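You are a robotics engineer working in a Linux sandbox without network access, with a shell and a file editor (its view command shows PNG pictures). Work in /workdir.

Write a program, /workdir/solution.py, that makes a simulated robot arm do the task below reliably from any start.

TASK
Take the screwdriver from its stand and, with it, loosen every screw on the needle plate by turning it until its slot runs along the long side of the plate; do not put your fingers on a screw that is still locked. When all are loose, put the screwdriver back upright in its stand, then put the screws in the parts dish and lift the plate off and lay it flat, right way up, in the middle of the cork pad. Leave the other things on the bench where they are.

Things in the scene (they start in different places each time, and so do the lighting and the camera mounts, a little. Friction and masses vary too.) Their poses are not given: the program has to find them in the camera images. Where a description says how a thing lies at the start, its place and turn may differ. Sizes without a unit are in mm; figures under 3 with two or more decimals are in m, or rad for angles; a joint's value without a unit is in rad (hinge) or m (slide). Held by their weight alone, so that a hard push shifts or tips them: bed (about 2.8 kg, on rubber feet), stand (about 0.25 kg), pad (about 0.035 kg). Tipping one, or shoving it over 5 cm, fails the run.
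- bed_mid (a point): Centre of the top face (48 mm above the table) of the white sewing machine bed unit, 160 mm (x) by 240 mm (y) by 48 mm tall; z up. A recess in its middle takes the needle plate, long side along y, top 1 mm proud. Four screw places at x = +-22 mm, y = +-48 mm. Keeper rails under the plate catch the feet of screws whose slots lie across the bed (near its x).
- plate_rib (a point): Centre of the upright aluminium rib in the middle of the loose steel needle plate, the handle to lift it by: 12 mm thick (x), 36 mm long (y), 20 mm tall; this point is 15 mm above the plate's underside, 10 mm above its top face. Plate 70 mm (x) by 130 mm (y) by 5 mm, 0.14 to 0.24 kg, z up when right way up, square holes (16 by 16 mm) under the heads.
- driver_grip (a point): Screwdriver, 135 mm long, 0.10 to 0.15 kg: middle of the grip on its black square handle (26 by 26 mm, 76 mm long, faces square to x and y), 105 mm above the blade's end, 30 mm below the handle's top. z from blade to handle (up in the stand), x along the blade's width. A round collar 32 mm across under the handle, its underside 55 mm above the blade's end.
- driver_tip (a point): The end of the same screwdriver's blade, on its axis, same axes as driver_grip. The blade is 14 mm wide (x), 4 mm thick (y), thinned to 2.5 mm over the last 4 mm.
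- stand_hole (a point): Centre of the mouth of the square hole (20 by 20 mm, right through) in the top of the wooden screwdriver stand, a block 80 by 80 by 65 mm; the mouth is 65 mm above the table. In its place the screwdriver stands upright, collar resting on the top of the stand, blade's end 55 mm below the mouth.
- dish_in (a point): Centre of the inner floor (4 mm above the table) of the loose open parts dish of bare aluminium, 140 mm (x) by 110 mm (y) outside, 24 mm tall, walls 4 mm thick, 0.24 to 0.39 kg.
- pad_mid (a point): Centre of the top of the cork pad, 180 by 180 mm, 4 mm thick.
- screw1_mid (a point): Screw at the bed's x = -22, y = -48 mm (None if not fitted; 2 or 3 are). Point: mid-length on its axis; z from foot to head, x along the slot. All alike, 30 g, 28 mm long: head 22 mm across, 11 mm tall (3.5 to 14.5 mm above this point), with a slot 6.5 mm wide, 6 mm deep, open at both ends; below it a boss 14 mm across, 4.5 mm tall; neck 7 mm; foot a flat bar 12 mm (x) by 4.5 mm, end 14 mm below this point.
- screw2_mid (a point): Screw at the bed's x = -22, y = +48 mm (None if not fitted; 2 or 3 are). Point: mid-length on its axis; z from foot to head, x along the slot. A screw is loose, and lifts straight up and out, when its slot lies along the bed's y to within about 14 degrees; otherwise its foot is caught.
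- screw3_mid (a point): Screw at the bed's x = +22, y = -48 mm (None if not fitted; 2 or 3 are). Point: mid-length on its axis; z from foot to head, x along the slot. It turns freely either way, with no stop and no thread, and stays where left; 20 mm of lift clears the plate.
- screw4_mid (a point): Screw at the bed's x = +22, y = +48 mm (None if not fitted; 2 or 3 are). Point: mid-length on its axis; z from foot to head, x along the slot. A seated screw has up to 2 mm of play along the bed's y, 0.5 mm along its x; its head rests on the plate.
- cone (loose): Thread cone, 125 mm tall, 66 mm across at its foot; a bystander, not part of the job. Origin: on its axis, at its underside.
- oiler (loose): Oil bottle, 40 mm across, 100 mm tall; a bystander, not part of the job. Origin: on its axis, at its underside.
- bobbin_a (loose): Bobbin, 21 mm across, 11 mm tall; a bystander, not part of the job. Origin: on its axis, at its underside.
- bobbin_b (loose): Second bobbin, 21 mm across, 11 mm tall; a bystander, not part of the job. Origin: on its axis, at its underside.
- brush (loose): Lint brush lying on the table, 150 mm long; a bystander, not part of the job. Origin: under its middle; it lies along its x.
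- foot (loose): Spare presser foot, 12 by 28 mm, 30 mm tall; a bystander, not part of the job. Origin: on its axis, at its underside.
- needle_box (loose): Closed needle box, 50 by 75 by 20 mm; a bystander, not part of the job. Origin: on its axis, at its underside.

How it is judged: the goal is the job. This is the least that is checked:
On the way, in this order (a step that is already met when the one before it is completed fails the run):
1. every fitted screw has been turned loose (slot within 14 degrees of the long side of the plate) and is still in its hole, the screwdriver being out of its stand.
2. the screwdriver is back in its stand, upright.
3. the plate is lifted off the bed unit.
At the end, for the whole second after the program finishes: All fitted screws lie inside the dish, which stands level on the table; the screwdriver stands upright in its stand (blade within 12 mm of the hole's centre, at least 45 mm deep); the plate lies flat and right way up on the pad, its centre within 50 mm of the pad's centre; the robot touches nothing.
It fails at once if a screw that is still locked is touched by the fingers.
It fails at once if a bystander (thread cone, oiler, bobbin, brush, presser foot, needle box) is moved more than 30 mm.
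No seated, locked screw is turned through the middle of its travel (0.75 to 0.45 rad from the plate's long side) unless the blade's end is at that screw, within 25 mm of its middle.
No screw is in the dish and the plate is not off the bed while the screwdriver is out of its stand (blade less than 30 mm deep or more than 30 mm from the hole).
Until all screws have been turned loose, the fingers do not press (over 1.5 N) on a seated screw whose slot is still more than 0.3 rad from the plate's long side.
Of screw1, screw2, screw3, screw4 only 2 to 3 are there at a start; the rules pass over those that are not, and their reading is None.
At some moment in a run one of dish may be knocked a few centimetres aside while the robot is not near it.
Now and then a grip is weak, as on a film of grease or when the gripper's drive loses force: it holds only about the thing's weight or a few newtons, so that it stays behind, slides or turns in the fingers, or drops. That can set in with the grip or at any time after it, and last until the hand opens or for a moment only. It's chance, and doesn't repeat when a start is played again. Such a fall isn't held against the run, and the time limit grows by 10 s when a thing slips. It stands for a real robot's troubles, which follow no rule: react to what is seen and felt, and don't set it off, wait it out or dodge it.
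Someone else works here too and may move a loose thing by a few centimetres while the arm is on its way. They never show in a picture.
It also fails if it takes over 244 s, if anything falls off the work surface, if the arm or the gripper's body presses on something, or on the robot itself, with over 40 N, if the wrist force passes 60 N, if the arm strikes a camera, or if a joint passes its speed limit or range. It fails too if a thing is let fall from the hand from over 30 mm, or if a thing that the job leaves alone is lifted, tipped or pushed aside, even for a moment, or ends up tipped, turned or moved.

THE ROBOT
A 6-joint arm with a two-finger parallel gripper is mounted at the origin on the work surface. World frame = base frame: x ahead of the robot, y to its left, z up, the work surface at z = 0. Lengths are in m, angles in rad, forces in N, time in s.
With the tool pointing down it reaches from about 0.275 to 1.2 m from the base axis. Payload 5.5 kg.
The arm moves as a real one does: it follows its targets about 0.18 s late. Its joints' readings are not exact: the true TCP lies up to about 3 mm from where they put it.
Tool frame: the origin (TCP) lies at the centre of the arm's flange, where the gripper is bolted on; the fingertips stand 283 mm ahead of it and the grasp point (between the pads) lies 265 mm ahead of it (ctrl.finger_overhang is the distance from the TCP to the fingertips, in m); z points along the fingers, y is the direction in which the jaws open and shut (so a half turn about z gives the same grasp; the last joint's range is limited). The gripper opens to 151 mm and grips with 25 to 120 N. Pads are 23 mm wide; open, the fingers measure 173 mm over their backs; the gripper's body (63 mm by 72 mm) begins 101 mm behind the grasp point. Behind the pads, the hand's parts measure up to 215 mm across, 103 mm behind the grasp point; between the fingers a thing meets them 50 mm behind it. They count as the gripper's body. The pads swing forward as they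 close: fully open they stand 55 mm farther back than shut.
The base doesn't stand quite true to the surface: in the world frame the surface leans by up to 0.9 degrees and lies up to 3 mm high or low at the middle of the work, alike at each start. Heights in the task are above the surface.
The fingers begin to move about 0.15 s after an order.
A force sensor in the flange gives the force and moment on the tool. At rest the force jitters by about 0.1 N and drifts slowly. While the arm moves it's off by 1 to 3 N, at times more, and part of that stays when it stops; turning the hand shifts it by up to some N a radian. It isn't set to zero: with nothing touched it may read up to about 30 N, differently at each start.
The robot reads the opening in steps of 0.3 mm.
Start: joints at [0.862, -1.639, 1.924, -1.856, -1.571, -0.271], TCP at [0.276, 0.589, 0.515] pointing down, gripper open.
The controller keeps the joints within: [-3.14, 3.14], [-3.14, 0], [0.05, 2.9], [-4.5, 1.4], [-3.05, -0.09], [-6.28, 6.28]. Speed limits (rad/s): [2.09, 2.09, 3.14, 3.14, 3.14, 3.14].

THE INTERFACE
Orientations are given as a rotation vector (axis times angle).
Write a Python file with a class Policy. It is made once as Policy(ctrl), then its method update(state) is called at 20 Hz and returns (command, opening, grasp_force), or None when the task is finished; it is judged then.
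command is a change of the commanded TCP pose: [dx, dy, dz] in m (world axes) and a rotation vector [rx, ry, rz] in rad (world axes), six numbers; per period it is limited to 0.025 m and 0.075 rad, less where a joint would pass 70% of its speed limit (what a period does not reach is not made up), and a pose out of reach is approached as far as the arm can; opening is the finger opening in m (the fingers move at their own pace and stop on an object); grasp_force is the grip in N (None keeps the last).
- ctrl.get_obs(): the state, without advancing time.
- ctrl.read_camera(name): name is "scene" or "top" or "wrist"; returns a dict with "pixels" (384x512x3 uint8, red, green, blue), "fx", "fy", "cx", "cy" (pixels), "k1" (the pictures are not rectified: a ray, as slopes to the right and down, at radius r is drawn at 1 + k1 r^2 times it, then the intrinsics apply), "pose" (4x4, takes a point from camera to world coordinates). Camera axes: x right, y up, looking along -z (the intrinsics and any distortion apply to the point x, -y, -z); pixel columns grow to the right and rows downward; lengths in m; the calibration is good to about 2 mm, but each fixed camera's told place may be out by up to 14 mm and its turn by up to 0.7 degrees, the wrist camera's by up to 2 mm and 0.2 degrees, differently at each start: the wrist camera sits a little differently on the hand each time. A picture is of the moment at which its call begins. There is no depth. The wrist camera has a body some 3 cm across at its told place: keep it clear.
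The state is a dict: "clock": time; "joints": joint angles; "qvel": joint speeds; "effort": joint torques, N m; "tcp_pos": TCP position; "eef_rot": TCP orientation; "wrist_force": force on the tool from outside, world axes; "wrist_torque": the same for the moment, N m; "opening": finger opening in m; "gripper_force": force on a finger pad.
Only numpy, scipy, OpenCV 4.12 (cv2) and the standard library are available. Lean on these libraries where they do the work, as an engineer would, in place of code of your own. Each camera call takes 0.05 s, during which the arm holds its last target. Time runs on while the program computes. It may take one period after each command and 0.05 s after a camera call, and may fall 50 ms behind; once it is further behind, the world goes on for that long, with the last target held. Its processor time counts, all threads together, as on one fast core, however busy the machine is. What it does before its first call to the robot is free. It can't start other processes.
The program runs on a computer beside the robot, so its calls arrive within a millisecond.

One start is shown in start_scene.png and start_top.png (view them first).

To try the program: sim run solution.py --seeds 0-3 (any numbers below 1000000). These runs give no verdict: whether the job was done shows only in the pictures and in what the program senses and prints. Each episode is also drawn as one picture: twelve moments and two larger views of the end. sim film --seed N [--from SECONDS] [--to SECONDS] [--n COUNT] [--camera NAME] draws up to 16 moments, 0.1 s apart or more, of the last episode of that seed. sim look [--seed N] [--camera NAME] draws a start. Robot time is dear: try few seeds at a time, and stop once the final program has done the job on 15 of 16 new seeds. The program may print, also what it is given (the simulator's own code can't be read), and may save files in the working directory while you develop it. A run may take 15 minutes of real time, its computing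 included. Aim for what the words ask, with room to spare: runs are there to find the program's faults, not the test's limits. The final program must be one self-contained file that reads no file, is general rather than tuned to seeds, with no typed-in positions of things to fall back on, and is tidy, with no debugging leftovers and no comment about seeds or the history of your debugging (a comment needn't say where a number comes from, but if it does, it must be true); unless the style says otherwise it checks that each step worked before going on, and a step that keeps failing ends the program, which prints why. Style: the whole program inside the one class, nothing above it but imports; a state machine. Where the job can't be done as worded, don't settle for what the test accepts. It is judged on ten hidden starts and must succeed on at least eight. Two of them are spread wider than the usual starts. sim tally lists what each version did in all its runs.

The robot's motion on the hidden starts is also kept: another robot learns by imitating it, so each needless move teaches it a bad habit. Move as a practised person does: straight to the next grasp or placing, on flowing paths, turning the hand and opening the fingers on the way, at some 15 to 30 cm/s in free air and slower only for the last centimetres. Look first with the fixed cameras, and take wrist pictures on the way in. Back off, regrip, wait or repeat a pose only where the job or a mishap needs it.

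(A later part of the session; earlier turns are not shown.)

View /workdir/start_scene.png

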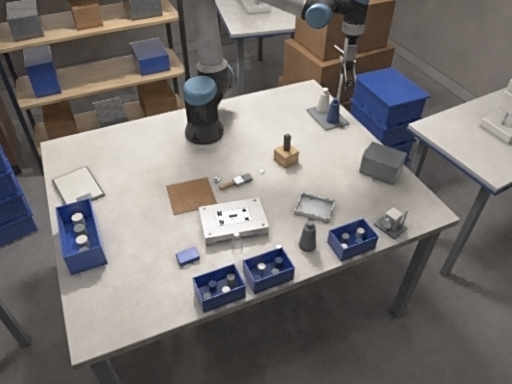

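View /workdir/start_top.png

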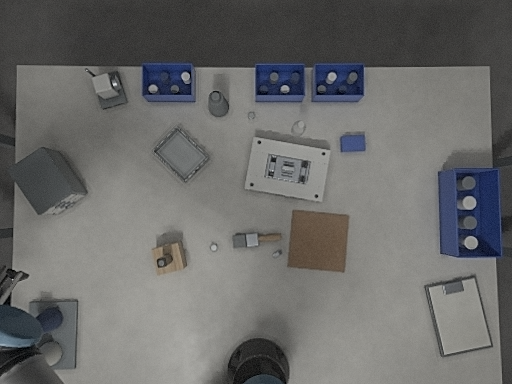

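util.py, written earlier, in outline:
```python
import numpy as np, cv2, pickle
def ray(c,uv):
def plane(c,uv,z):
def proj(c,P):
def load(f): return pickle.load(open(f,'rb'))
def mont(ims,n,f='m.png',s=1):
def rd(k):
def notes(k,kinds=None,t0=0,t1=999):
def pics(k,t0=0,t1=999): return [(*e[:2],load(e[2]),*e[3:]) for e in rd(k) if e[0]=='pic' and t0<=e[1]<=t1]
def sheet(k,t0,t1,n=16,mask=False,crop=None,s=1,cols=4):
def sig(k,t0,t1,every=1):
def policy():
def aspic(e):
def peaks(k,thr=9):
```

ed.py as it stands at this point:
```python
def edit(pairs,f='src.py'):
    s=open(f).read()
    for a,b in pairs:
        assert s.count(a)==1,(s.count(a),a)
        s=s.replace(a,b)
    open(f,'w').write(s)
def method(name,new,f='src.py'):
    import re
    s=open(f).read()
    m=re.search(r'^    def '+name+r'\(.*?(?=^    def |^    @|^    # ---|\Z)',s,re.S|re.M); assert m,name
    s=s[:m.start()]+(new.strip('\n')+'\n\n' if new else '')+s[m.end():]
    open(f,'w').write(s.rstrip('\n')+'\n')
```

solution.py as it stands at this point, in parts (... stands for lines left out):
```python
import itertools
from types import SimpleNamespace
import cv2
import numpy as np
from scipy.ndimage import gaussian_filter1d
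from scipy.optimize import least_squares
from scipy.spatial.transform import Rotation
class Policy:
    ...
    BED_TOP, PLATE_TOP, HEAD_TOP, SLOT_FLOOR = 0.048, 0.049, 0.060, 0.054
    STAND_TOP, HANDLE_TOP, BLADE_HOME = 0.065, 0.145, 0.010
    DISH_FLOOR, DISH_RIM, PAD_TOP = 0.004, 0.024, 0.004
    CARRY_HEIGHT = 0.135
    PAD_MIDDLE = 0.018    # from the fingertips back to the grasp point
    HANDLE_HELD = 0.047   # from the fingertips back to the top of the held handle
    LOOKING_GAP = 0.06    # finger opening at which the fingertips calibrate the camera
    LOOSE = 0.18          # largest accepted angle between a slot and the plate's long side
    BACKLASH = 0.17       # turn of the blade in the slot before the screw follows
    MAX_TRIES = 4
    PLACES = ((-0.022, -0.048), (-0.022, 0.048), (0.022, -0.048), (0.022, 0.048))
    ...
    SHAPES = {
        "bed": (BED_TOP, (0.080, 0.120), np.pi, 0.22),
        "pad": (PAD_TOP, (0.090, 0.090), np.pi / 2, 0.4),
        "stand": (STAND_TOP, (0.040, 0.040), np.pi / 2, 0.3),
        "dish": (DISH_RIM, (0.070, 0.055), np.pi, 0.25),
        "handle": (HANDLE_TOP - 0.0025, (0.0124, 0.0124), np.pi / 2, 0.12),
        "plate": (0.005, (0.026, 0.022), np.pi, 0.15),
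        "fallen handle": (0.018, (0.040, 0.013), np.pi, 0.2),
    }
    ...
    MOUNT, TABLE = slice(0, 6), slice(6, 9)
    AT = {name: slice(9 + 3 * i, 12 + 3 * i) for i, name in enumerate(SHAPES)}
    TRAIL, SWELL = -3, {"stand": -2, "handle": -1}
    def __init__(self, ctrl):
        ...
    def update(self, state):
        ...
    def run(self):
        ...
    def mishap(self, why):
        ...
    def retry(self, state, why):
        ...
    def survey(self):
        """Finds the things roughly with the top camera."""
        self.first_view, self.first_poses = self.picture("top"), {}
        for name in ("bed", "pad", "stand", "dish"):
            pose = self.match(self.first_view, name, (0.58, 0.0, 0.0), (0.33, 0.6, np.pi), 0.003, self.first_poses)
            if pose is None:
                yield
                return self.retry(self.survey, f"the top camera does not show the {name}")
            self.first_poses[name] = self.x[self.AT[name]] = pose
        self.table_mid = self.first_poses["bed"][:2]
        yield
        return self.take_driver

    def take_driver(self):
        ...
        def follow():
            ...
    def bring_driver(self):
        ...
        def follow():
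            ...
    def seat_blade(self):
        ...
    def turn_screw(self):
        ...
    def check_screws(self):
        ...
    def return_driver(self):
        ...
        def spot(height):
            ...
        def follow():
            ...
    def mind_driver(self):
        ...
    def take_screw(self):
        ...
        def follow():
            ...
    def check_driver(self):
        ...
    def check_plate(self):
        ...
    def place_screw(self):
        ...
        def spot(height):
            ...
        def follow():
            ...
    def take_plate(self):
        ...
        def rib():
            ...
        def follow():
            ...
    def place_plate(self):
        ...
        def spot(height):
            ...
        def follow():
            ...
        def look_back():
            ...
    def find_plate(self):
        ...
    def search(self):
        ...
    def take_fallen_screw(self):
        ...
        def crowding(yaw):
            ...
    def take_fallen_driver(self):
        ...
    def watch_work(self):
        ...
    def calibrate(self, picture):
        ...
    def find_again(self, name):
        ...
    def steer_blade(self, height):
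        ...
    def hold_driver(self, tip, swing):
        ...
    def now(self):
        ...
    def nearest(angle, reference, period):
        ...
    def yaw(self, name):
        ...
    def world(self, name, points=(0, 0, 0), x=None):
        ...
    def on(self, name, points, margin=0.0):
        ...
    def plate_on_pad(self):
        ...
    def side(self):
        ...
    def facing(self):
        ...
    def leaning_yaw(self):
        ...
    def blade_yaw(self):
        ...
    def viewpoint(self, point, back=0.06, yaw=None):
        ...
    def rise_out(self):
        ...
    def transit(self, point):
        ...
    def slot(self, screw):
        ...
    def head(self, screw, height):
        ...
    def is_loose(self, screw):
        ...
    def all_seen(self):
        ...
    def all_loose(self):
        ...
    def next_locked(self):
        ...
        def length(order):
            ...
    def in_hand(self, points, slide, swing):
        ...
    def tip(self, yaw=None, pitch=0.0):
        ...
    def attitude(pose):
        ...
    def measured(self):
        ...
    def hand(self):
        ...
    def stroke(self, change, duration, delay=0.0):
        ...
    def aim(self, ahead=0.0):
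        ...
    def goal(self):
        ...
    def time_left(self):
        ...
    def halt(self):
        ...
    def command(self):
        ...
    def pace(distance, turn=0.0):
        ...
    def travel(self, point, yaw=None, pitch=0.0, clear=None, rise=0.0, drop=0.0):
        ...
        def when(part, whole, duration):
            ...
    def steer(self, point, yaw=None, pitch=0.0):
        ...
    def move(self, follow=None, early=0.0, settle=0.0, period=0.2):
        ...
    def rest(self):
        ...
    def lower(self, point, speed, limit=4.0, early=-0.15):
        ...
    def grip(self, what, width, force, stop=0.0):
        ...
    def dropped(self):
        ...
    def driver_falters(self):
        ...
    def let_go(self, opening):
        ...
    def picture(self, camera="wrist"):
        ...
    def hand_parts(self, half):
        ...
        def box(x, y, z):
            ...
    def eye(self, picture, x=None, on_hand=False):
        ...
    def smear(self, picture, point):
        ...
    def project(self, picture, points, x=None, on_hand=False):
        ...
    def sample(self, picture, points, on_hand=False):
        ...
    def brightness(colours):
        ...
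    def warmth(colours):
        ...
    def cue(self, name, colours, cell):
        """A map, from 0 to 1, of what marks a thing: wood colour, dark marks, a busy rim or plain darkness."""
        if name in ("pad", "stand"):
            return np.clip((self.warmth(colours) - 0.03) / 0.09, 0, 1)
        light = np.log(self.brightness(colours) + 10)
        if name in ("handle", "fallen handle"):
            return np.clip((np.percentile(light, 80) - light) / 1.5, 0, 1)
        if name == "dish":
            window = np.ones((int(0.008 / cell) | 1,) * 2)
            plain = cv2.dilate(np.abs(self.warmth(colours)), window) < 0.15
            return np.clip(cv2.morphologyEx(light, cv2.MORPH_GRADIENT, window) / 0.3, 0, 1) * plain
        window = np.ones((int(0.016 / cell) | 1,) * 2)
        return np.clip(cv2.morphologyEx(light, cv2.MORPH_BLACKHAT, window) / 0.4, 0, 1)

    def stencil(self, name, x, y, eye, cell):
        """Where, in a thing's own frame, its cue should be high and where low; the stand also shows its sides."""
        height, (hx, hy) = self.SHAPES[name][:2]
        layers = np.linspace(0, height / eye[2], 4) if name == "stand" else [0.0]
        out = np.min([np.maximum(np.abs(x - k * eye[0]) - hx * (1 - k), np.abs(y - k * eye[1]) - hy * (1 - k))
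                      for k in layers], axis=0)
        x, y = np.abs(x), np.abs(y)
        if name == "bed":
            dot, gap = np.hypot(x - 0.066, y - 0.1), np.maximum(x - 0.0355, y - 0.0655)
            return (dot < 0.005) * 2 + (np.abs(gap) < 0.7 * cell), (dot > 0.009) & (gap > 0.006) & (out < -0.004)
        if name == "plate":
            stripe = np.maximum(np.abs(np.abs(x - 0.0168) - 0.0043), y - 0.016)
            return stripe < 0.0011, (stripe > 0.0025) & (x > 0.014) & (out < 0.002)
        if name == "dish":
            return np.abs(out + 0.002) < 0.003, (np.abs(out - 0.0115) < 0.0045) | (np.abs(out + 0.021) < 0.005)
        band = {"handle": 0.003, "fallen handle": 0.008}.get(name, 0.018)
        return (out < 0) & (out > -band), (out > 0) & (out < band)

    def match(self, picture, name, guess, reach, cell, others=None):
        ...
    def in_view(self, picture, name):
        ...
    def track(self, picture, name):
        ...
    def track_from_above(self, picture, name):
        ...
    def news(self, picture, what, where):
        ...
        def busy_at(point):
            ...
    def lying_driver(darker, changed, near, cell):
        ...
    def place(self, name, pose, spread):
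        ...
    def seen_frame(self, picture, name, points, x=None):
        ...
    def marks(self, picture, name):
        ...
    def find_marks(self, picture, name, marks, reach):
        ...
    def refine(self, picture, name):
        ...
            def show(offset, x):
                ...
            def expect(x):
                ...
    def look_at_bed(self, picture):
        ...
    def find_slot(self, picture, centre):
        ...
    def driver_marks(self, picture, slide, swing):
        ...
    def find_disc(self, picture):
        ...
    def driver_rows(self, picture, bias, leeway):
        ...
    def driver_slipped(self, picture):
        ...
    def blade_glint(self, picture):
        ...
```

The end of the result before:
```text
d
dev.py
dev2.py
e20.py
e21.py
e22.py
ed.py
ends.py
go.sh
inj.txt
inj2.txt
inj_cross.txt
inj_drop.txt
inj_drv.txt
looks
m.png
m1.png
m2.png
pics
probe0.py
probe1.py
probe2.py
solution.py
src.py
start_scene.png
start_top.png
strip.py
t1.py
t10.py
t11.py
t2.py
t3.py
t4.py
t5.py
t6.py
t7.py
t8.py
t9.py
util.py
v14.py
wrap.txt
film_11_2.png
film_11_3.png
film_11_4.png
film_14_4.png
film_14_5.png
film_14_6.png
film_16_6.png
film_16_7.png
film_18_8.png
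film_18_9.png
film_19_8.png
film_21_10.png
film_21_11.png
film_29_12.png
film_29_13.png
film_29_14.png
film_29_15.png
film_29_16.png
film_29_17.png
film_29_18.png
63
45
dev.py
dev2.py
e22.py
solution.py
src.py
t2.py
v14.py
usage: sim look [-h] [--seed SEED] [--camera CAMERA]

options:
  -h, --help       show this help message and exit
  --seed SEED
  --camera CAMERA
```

```bash
cd /workdir && ls looks | head -5; ls looks | wc -l; cat t2.py; head -30 t3.py; time sim look --seed 302 --camera top
```

```text
scene_0.png
scene_1.png
scene_10.png
scene_11.png
scene_12.png
160
from util import *
import time
cv2.setNumThreads(1)
c0=load('d/start0.pkl')['top']
def feat(name,rgb,res):
    rgb=rgb.astype(np.float32);g=np.log(rgb.mean(2)+10)
    if name in('pad','stand'):
        w=(rgb[...,0]-rgb[...,2])/(rgb[...,0]+rgb[...,2]+20)
        return np.clip((w-.06)/.1,0,1)*2-1
    if name=='bed':
        k=int(.016/res)|1
        return np.clip(cv2.morphologyEx(g,cv2.MORPH_BLACKHAT,np.ones((k,k)))/.4,0,1)
    if name=='dish':
        k=int(.008/res)|1
        e=cv2.morphologyEx(g,cv2.MORPH_GRADIENT,np.ones((k,k)))
        col=np.abs(rgb[...,0]-rgb[...,2])/(rgb[...,0]+rgb[...,2]+20)
        return np.clip(e/.3,0,1)*(cv2.dilate(col,np.ones((k,k)))<.15)
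def kern(name,yaw,res):
    r={'pad':.15,'stand':.08,'bed':.145,'dish':.11}[name];n=int(r/res);a=np.arange(-n,n+1)*res
    X,Y=np.meshgrid(a,a,indexing='ij');x=np.abs(X*np.cos(yaw)+Y*np.sin(yaw));y=np.abs(Y*np.cos(yaw)-X*np.sin(yaw))
    box=lambda hx,hy:np.maximum(x-hx,y-hy)
    if name=='pad': d=box(.09,.09);parts=[(d<0,.25),((d>0)&(d<.015),-.25),((d<0)&(d>-.015),.0)]
    if name=='stand': d=box(.04,.04);parts=[((d<0)&(d>-.02),.25),((d>0)&(d<.02),-.25)]
    if name=='bed':
        dot=np.hypot(x-.066,y-.1);d=box(.0355,.0655)
        parts=[(dot<.005,.5),(np.abs(d)<res*.7,.5),((dot>.009)&(d>.006)&(box(.076,.116)<0),-1)]
    if name=='dish':
        d=box(.068,.053);parts=[(np.abs(d)<.003,1),((d>.009)&(d<.018),-.5),(d<-.014,-.5)]
    return sum(m*w/m.sum() for m,w in parts).astype(np.float32)
res=.003
out=[];rows=[]
for s in range(120):
    c=dict(c0);c['pixels']=cv2.imread(f'looks/top_{s}.png')[:,:,::-1].copy();vis=c['pixels'].copy();row=[]
    t=time.time()
    for name,z,per,st in(('bed',.048,np.pi,.06),('stand',.065,np.pi/2,.15),('pad',.004,np.pi/2,.1),('dish',.024,np.pi,.1)):
        xs=np.arange(.15,1.,res);ys=np.arange(-.7,.7,res);X,Y=np.meshgrid(xs,ys,indexing='ij')
        uv=proj(c,np.c_[X.ravel(),Y.ravel(),X.ravel()*0+z]).reshape(*X.shape,2).astype(np.float32)
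        F=feat(name,cv2.remap(c['pixels'],uv,None,cv2.INTER_LINEAR),res).astype(np.float32)
        yaws=np.arange(-per/2,per/2,st)
        S=np.array([cv2.filter2D(F,-1,kern(name,a,res),borderType=cv2.BORDER_CONSTANT) for a in yaws])
        k,i,j=np.unravel_index(S.argmax(),S.shape);M=S.max(0);M[np.hypot(X-xs[i],Y-ys[j])<.07]=-1
        row+=[xs[i],ys[j],yaws[k],S[k,i,j],M.max()]
        h={'bed':(.08,.12),'stand':(.04,.04),'pad':(.09,.09),'dish':(.07,.055)}[name];a=yaws[k]
        P=np.array([(xs[i]+sx*h[0]*np.cos(a)-sy*h[1]*np.sin(a),ys[j]+sx*h[0]*np.sin(a)+sy*h[1]*np.cos(a),z) for sx,sy in((1,1),(1,-1),(-1,-1),(-1,1))])
        cv2.polylines(vis,[proj(c,P).round().astype(np.int32)],True,(255,0,0))
    rows.append(row);out.append(vis[70:330,60:460])
print(time.time()-t)
A=np.array(rows).reshape(-1,4,5);np.set_printoptions(precision=3,suppress=True)
print(A.min(0),A.max(0),(A[...,3]-A[...,4]).min(0),sep='\n')
w=np.argsort(A[:,3,3]-A[:,3,4])[:8];w2=np.argsort(A[:,0,3]-A[:,0,4])[:4];w3=np.argsort(A[:,1,3]-A[:,1,4])[:4];print(w,w2,w3,A[w,3])
mont([out[i] for i in [*w,*w2,*w3]],4)
from util import *
import sys
np.set_printoptions(precision=2,suppress=True,linewidth=200)
for k in map(int,sys.argv[1:]):
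    P=pics(k);p=policy();p.x[9:24]=P[1][3][9:24];p.table_mid=p.x[9:11].copy()
    O=[e for e in rd(k) if e[0]=='obs'];N=[e for e in rd(k) if e[0]=='note']
    ts=[e for e in N if e[2][0]=='seat'][0][1]
    for e in P[1:]:
        q=aspic(e);p.held=e[4]
        if e[4] is None and e[1]<ts:
            if p.track(q,'stand'):p.track(q,'handle')
            zs=p.world('stand')[2];xs=p.x.copy()
        elif e[1]<ts: p.track(q,'bed');x1=p.x.copy();c1=p.cov.copy()
        else: p.track(q,'bed')
    tg=[e for e in N if e[2]==('state','bring_driver')][0][1];hg=[e for e in O if e[1]<=tg][-1][4];hs=[e for e in O if e[1]<=ts][-1][4]
    dep=lambda x:p.world('bed',(0,0,.06),x)[2]-(hs[2]+p.world('handle',(0,0,.01),x)[2]-hg[2])
    print(k,'swell',x1[-2:]*1e3,p.x[-2:]*1e3,'depth',round(dep(x1)*1e3,1),round(dep(p.x)*1e3,1),'bed first-final',(p.world('bed',x=x1)-p.world('bed'))*1e3,'sd',np.sqrt(np.diag(c1)[9:11])*1e3,'mount',p.x[:9]*1e3)
picture: /workdir/pics/look_167.png

real	0m0.186s
user	0m0.029s
sys	0m0.004s
```

```bash
cd /workdir && for s in $(seq 120 399); do f=$(sim look --seed $s --camera top | awk '{print $2}'); mv $f looks/top_$s.png; done; ls looks | wc -l
cat > t12.py <<'E'
from util import *
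import sys,importlib,types
from types import SimpleNamespace as NS
from multiprocessing import Pool
import src
c0=load('d/start0.pkl')['top']
def one(s):
    cv2.setNumThreads(1)
    px=cv2.imread(f'looks/top_{s}.png')[:,:,::-1].copy()
    st={'clock':0.,'tcp_pos':np.array([.3,.6,.5]),'eef_rot':np.array([np.pi,0,0]),'opening':.15}
    ctrl=NS(finger_overhang=.283,read_camera=lambda n:{**c0,'pixels':px},get_obs=lambda:st)
    P=src.Policy(ctrl);P.obs=st;sc=[];P.note=lambda *a:sc.append(a[2])
    pic=P.picture('top');poses={};row=[]
    for name in ("bed","pad","stand","dish"):
        pose=P.match(pic,name,(.58,0,0),(.33,.6,np.pi),.003,poses)
        if pose is None: row.append([0,0,0,sc[-1],0]);continue
        poses[name]=P.x[P.AT[name]]=pose
        P.match(pic,name,(.58,0,0),(.33,.6,np.pi),.003,poses)
        row.append([*pose,sc[-2],sc[-1]])
    return row
if __name__=='__main__':
    A=np.array(Pool().map(one,range(400)));np.save('A.npy',A);np.set_printoptions(precision=2,suppress=True,linewidth=200)
    print(A.min(0),A.max(0),sep='\n')
    for i,n in enumerate(("bed","pad","stand","dish")):
        m=A[:,i,3]-A[:,i,4];w=np.argsort(m)[:8];print(n,w,m[w],A[w,i,3],'lowest',np.sort(A[:,i,3])[:6])
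E
nproc; time python t12.py
```

```text
440
4
[[ 0.25 -0.58 -1.44  0.28  0.21]
 [ 0.34 -0.48 -0.35  0.61  0.09]
 [ 0.31  0.15 -0.36  0.34  0.1 ]
 [ 0.31 -0.3  -1.62  0.35  0.29]]
[[ 0.91  0.41  1.5   0.64  0.43]
 [ 0.65 -0.17  0.28  0.92  0.24]
 [ 0.71  0.45  0.36  0.87  0.27]
 [ 0.9   0.43  1.62  0.73  0.51]]
bed [ 45  90  86 336 310 121 302 163] [0. 0. 0. 0. 0. 0. 0. 0.] [0.37 0.28 0.36 0.32 0.39 0.28 0.36 0.36] lowest [0.28 0.28 0.29 0.3  0.31 0.31]
pad [ 71 173  20 217 273 153 393 288] [0.46 0.47 0.47 0.51 0.53 0.55 0.57 0.57] [0.61 0.63 0.68 0.71 0.75 0.74 0.79 0.8 ] lowest [0.61 0.63 0.68 0.71 0.73 0.73]
stand [329 346 398 358 221 306  94 376] [0.19 0.25 0.31 0.33 0.33 0.34 0.34 0.34] [0.34 0.42 0.46 0.47 0.51 0.52 0.53 0.53] lowest [0.34 0.42 0.46 0.47 0.5  0.51]
dish [ 53  73  31 257 376 133 185 316] [-0.01  0.    0.    0.    0.    0.01  0.01  0.02] [0.42 0.51 0.38 0.37 0.37 0.35 0.43 0.41] lowest [0.35 0.36 0.37 0.37 0.37 0.38]

real	2m8.283s
user	8m13.321s
sys	0m13.050s
```

```bash
cd /workdir && cat > t13.py <<'E'
from util import *
import sys
A=np.load('A.npy');np.set_printoptions(precision=2,suppress=True,linewidth=200)
c=load('d/start0.pkl')['top']
for i,n in enumerate(("bed","pad","stand","dish")):
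    print(n,np.percentile(A[:,i],[0,2,10,50,90,98,100],axis=0).T,'margin',np.percentile(A[:,i,3]-A[:,i,4],[0,1,2,5,10,50]),sep='\n')
mb=A[:,0,3]-A[:,0,4];md=A[:,3,3]-A[:,3,4]
S=[*np.argsort(mb)[:8],*np.argsort(md)[:10],*np.argsort(A[:,2,3])[:2]];out=[]
for s in S:
    vis=cv2.imread(f'looks/top_{s}.png')[:,:,::-1].copy()
    for i,(z,h) in enumerate(((.048,(.08,.12)),(.004,(.09,.09)),(.065,(.04,.04)),(.024,(.07,.055)))):
        x,y,a=A[s,i,:3]
        P=np.array([(x+sx*h[0]*np.cos(a)-sy*h[1]*np.sin(a),y+sx*h[0]*np.sin(a)+sy*h[1]*np.cos(a),z) for sx,sy in((1,1),(1,-1),(-1,-1),(-1,1))])
        cv2.polylines(vis,[proj(c,P).round().astype(np.int32)],True,[(255,0,0),(0,255,0),(0,255,255),(255,255,0)][i])
    vis=vis[50:384].copy();cv2.putText(vis,str(s),(3,15),0,.6,(255,255,0));out.append(vis)
mont(out,4)
E
python t13.py
```

View /workdir/m.png

```text
bed
[[ 0.25  0.42  0.47  0.57  0.67  0.9   0.91]
 [-0.58 -0.14 -0.1  -0.01  0.11  0.3   0.41]
 [-1.44 -0.25 -0.25  0.    0.19  0.38  1.5 ]
 [ 0.28  0.31  0.34  0.42  0.53  0.59  0.64]
 [ 0.21  0.24  0.28  0.32  0.36  0.39  0.43]]
margin
[0.   0.   0.   0.01 0.01 0.1 ]
pad
[[ 0.34  0.35  0.39  0.48  0.58  0.62  0.65]
 [-0.48 -0.44 -0.41 -0.34 -0.24 -0.21 -0.17]
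 [-0.35 -0.28 -0.21  0.    0.21  0.28  0.28]
 [ 0.61  0.77  0.81  0.87  0.9   0.91  0.92]
 [ 0.09  0.15  0.17  0.2   0.22  0.23  0.24]]
margin
[0.46 0.53 0.57 0.59 0.61 0.67]
stand
[[ 0.31  0.34  0.38  0.52  0.65  0.68  0.71]
 [ 0.15  0.17  0.2   0.29  0.38  0.41  0.45]
 [-0.36 -0.36 -0.24  0.    0.24  0.24  0.36]
 [ 0.34  0.52  0.63  0.71  0.79  0.83  0.87]
 [ 0.1   0.14  0.16  0.2   0.24  0.25  0.27]]
margin
[0.19 0.33 0.35 0.41 0.43 0.5 ]
dish
[[ 0.31  0.33  0.38  0.54  0.66  0.72  0.9 ]
 [-0.3  -0.05  0.2   0.3   0.39  0.42  0.43]
 [-1.62 -1.62 -1.31  0.    1.31  1.52  1.62]
 [ 0.35  0.39  0.48  0.56  0.64  0.69  0.73]
 [ 0.29  0.33  0.35  0.39  0.43  0.47  0.51]]
margin
[-0.01  0.    0.02  0.04  0.06  0.17]
```

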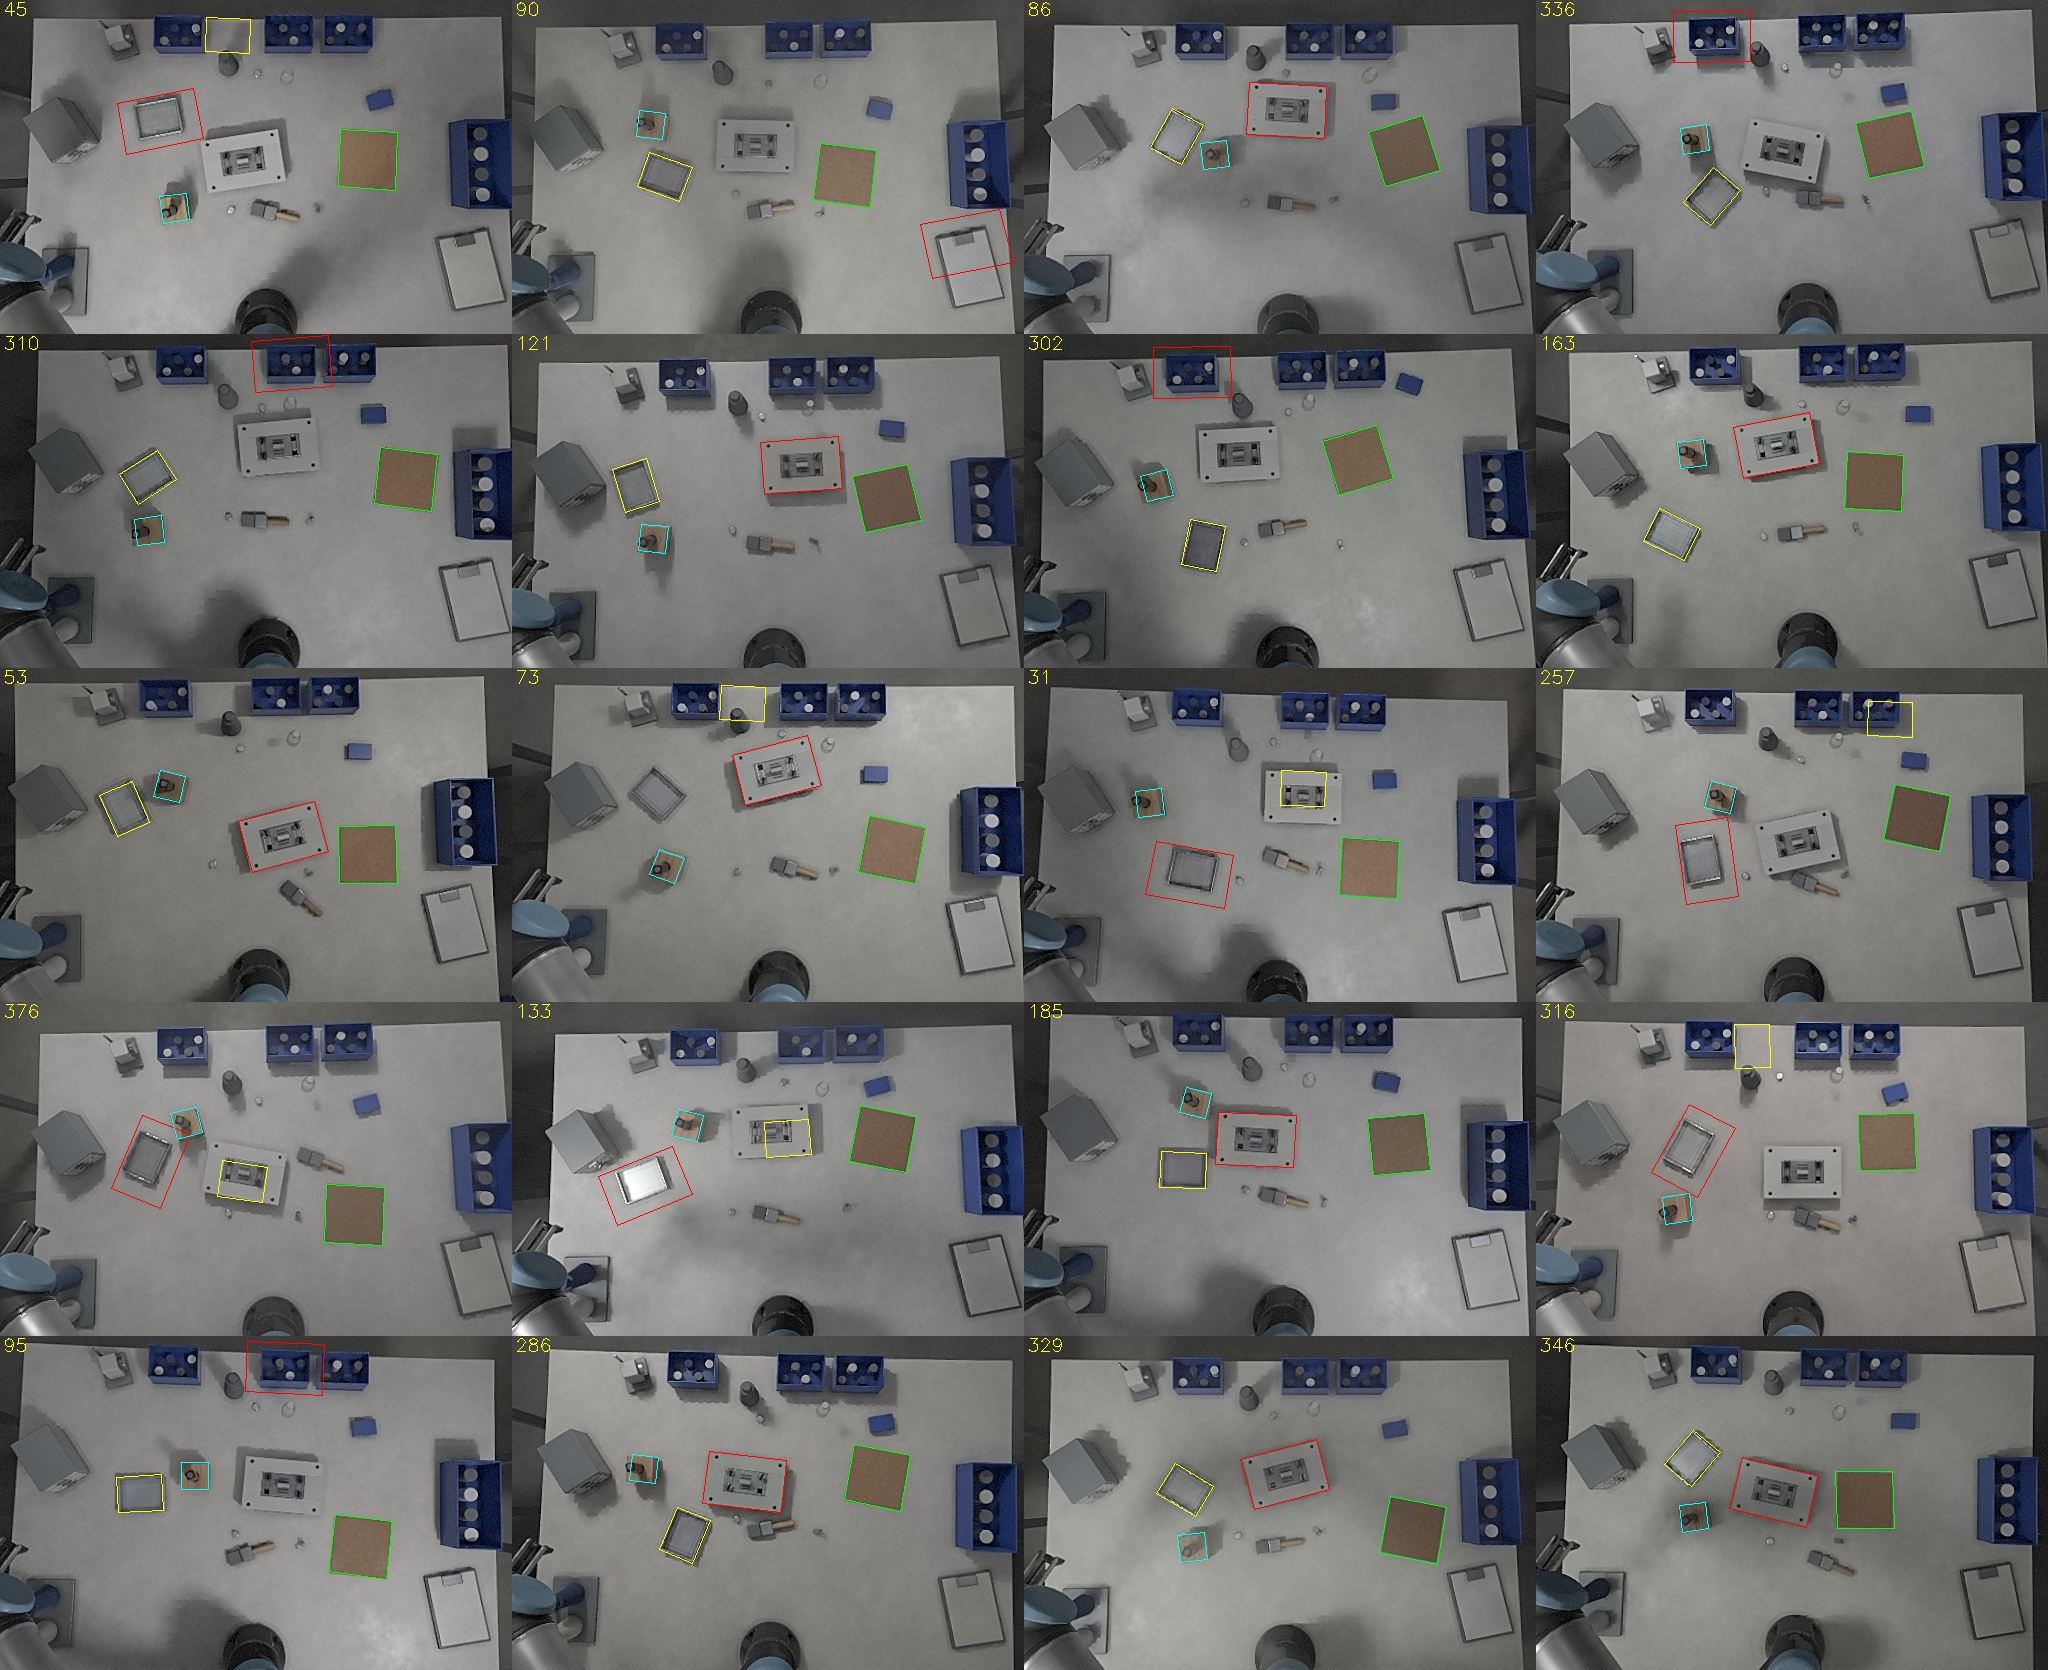

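```bash
cd /workdir && python - <<'E'
from ed import *
edit([
('(0.58, 0.0, 0.0), (0.33, 0.6, np.pi), 0.003, self.first_poses)','(0.53, 0.0, 0.0), (0.3, 0.6, np.pi), 0.003, self.first_poses)'),
('''        if name == "dish":
            window = np.ones((int(0.008 / cell) | 1,) * 2)
            plain = cv2.dilate(np.abs(self.warmth(colours)), window) < 0.15
            return np.clip(cv2.morphologyEx(light, cv2.MORPH_GRADIENT, window) / 0.3, 0, 1) * plain
        window = np.ones((int(0.016 / cell) | 1,) * 2)
        return np.clip(cv2.morphologyEx(light, cv2.MORPH_BLACKHAT, window) / 0.4, 0, 1)
''','''        narrow, wide = (np.ones((int(size / cell) | 1,) * 2) for size in (0.008, 0.016))
        not_blue = cv2.erode(cv2.blur(self.warmth(colours), narrow.shape), wide) > -0.15
        if name == "dish":
            return np.clip(cv2.morphologyEx(light, cv2.MORPH_GRADIENT, narrow) / 0.3, 0, 1) * not_blue
        return np.clip(cv2.morphologyEx(light, cv2.MORPH_BLACKHAT, wide) / 0.4, 0, 1) * not_blue
'''),
('(dot < 0.005) * 2 +','(dot < 0.005) * 12 +'),
])
E
sed -i 's/(.58,0,0),(.33,.6,np.pi)/(.53,0,0),(.3,.6,np.pi)/g' t12.py; python t12.py | tail -4; python t13.py
```

View /workdir/m.png

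```text
bed [339  55 215 138  10 153 393 133] [0.08 0.1  0.11 0.13 0.14 0.14 0.14 0.15] [0.47 0.47 0.45 0.52 0.46 0.49 0.52 0.49] lowest [0.45 0.46 0.47 0.47 0.48 0.48]
pad [ 71 173  20 217 273 153 288 393] [0.46 0.47 0.47 0.5  0.53 0.55 0.57 0.57] [0.61 0.63 0.68 0.7  0.75 0.74 0.8  0.79] lowest [0.61 0.63 0.68 0.7  0.73 0.73]
stand [329 346 398 221  94 358 116 177] [0.19 0.27 0.32 0.33 0.33 0.34 0.35 0.35] [0.35 0.44 0.47 0.51 0.53 0.48 0.52 0.57] lowest [0.35 0.44 0.47 0.48 0.51 0.52]
dish [ 95 286 185  53  20  49 252 263] [0.01 0.02 0.03 0.03 0.04 0.04 0.05 0.05] [0.44 0.46 0.44 0.45 0.48 0.52 0.49 0.5 ] lowest [0.43 0.43 0.43 0.44 0.44 0.45]
bed
[[ 0.42  0.45  0.47  0.56  0.65  0.68  0.7 ]
 [-0.16 -0.13 -0.1  -0.02  0.08  0.12  0.14]
 [-0.31 -0.25 -0.19  0.    0.19  0.25  0.25]
 [ 0.45  0.5   0.55  0.65  0.74  0.79  0.83]
 [ 0.27  0.29  0.3   0.33  0.38  0.41  0.43]]
margin
[0.08 0.14 0.15 0.17 0.21 0.31]
pad
[[ 0.34  0.35  0.39  0.48  0.58  0.62  0.65]
 [-0.48 -0.44 -0.41 -0.34 -0.24 -0.21 -0.17]
 [-0.35 -0.28 -0.21  0.    0.21  0.28  0.28]
 [ 0.61  0.77  0.81  0.87  0.9   0.91  0.92]
 [ 0.09  0.15  0.17  0.2   0.22  0.23  0.24]]
margin
[0.46 0.53 0.57 0.59 0.61 0.67]
stand
[[ 0.31  0.34  0.38  0.52  0.65  0.68  0.72]
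 [ 0.15  0.17  0.2   0.29  0.39  0.41  0.45]
 [-0.36 -0.36 -0.24  0.    0.24  0.24  0.36]
 [ 0.35  0.53  0.64  0.71  0.79  0.83  0.87]
 [ 0.11  0.14  0.16  0.21  0.24  0.25  0.27]]
margin
[0.19 0.33 0.35 0.41 0.44 0.51]
dish
[[ 0.31  0.33  0.37  0.53  0.66  0.7   0.71]
 [ 0.16  0.18  0.21  0.31  0.4   0.42  0.43]
 [-1.62 -1.62 -1.31  0.    1.21  1.52  1.62]
 [ 0.43  0.46  0.49  0.57  0.64  0.69  0.71]
 [ 0.24  0.28  0.31  0.37  0.41  0.45  0.5 ]]
margin
[0.01 0.04 0.05 0.08 0.11 0.21]
```

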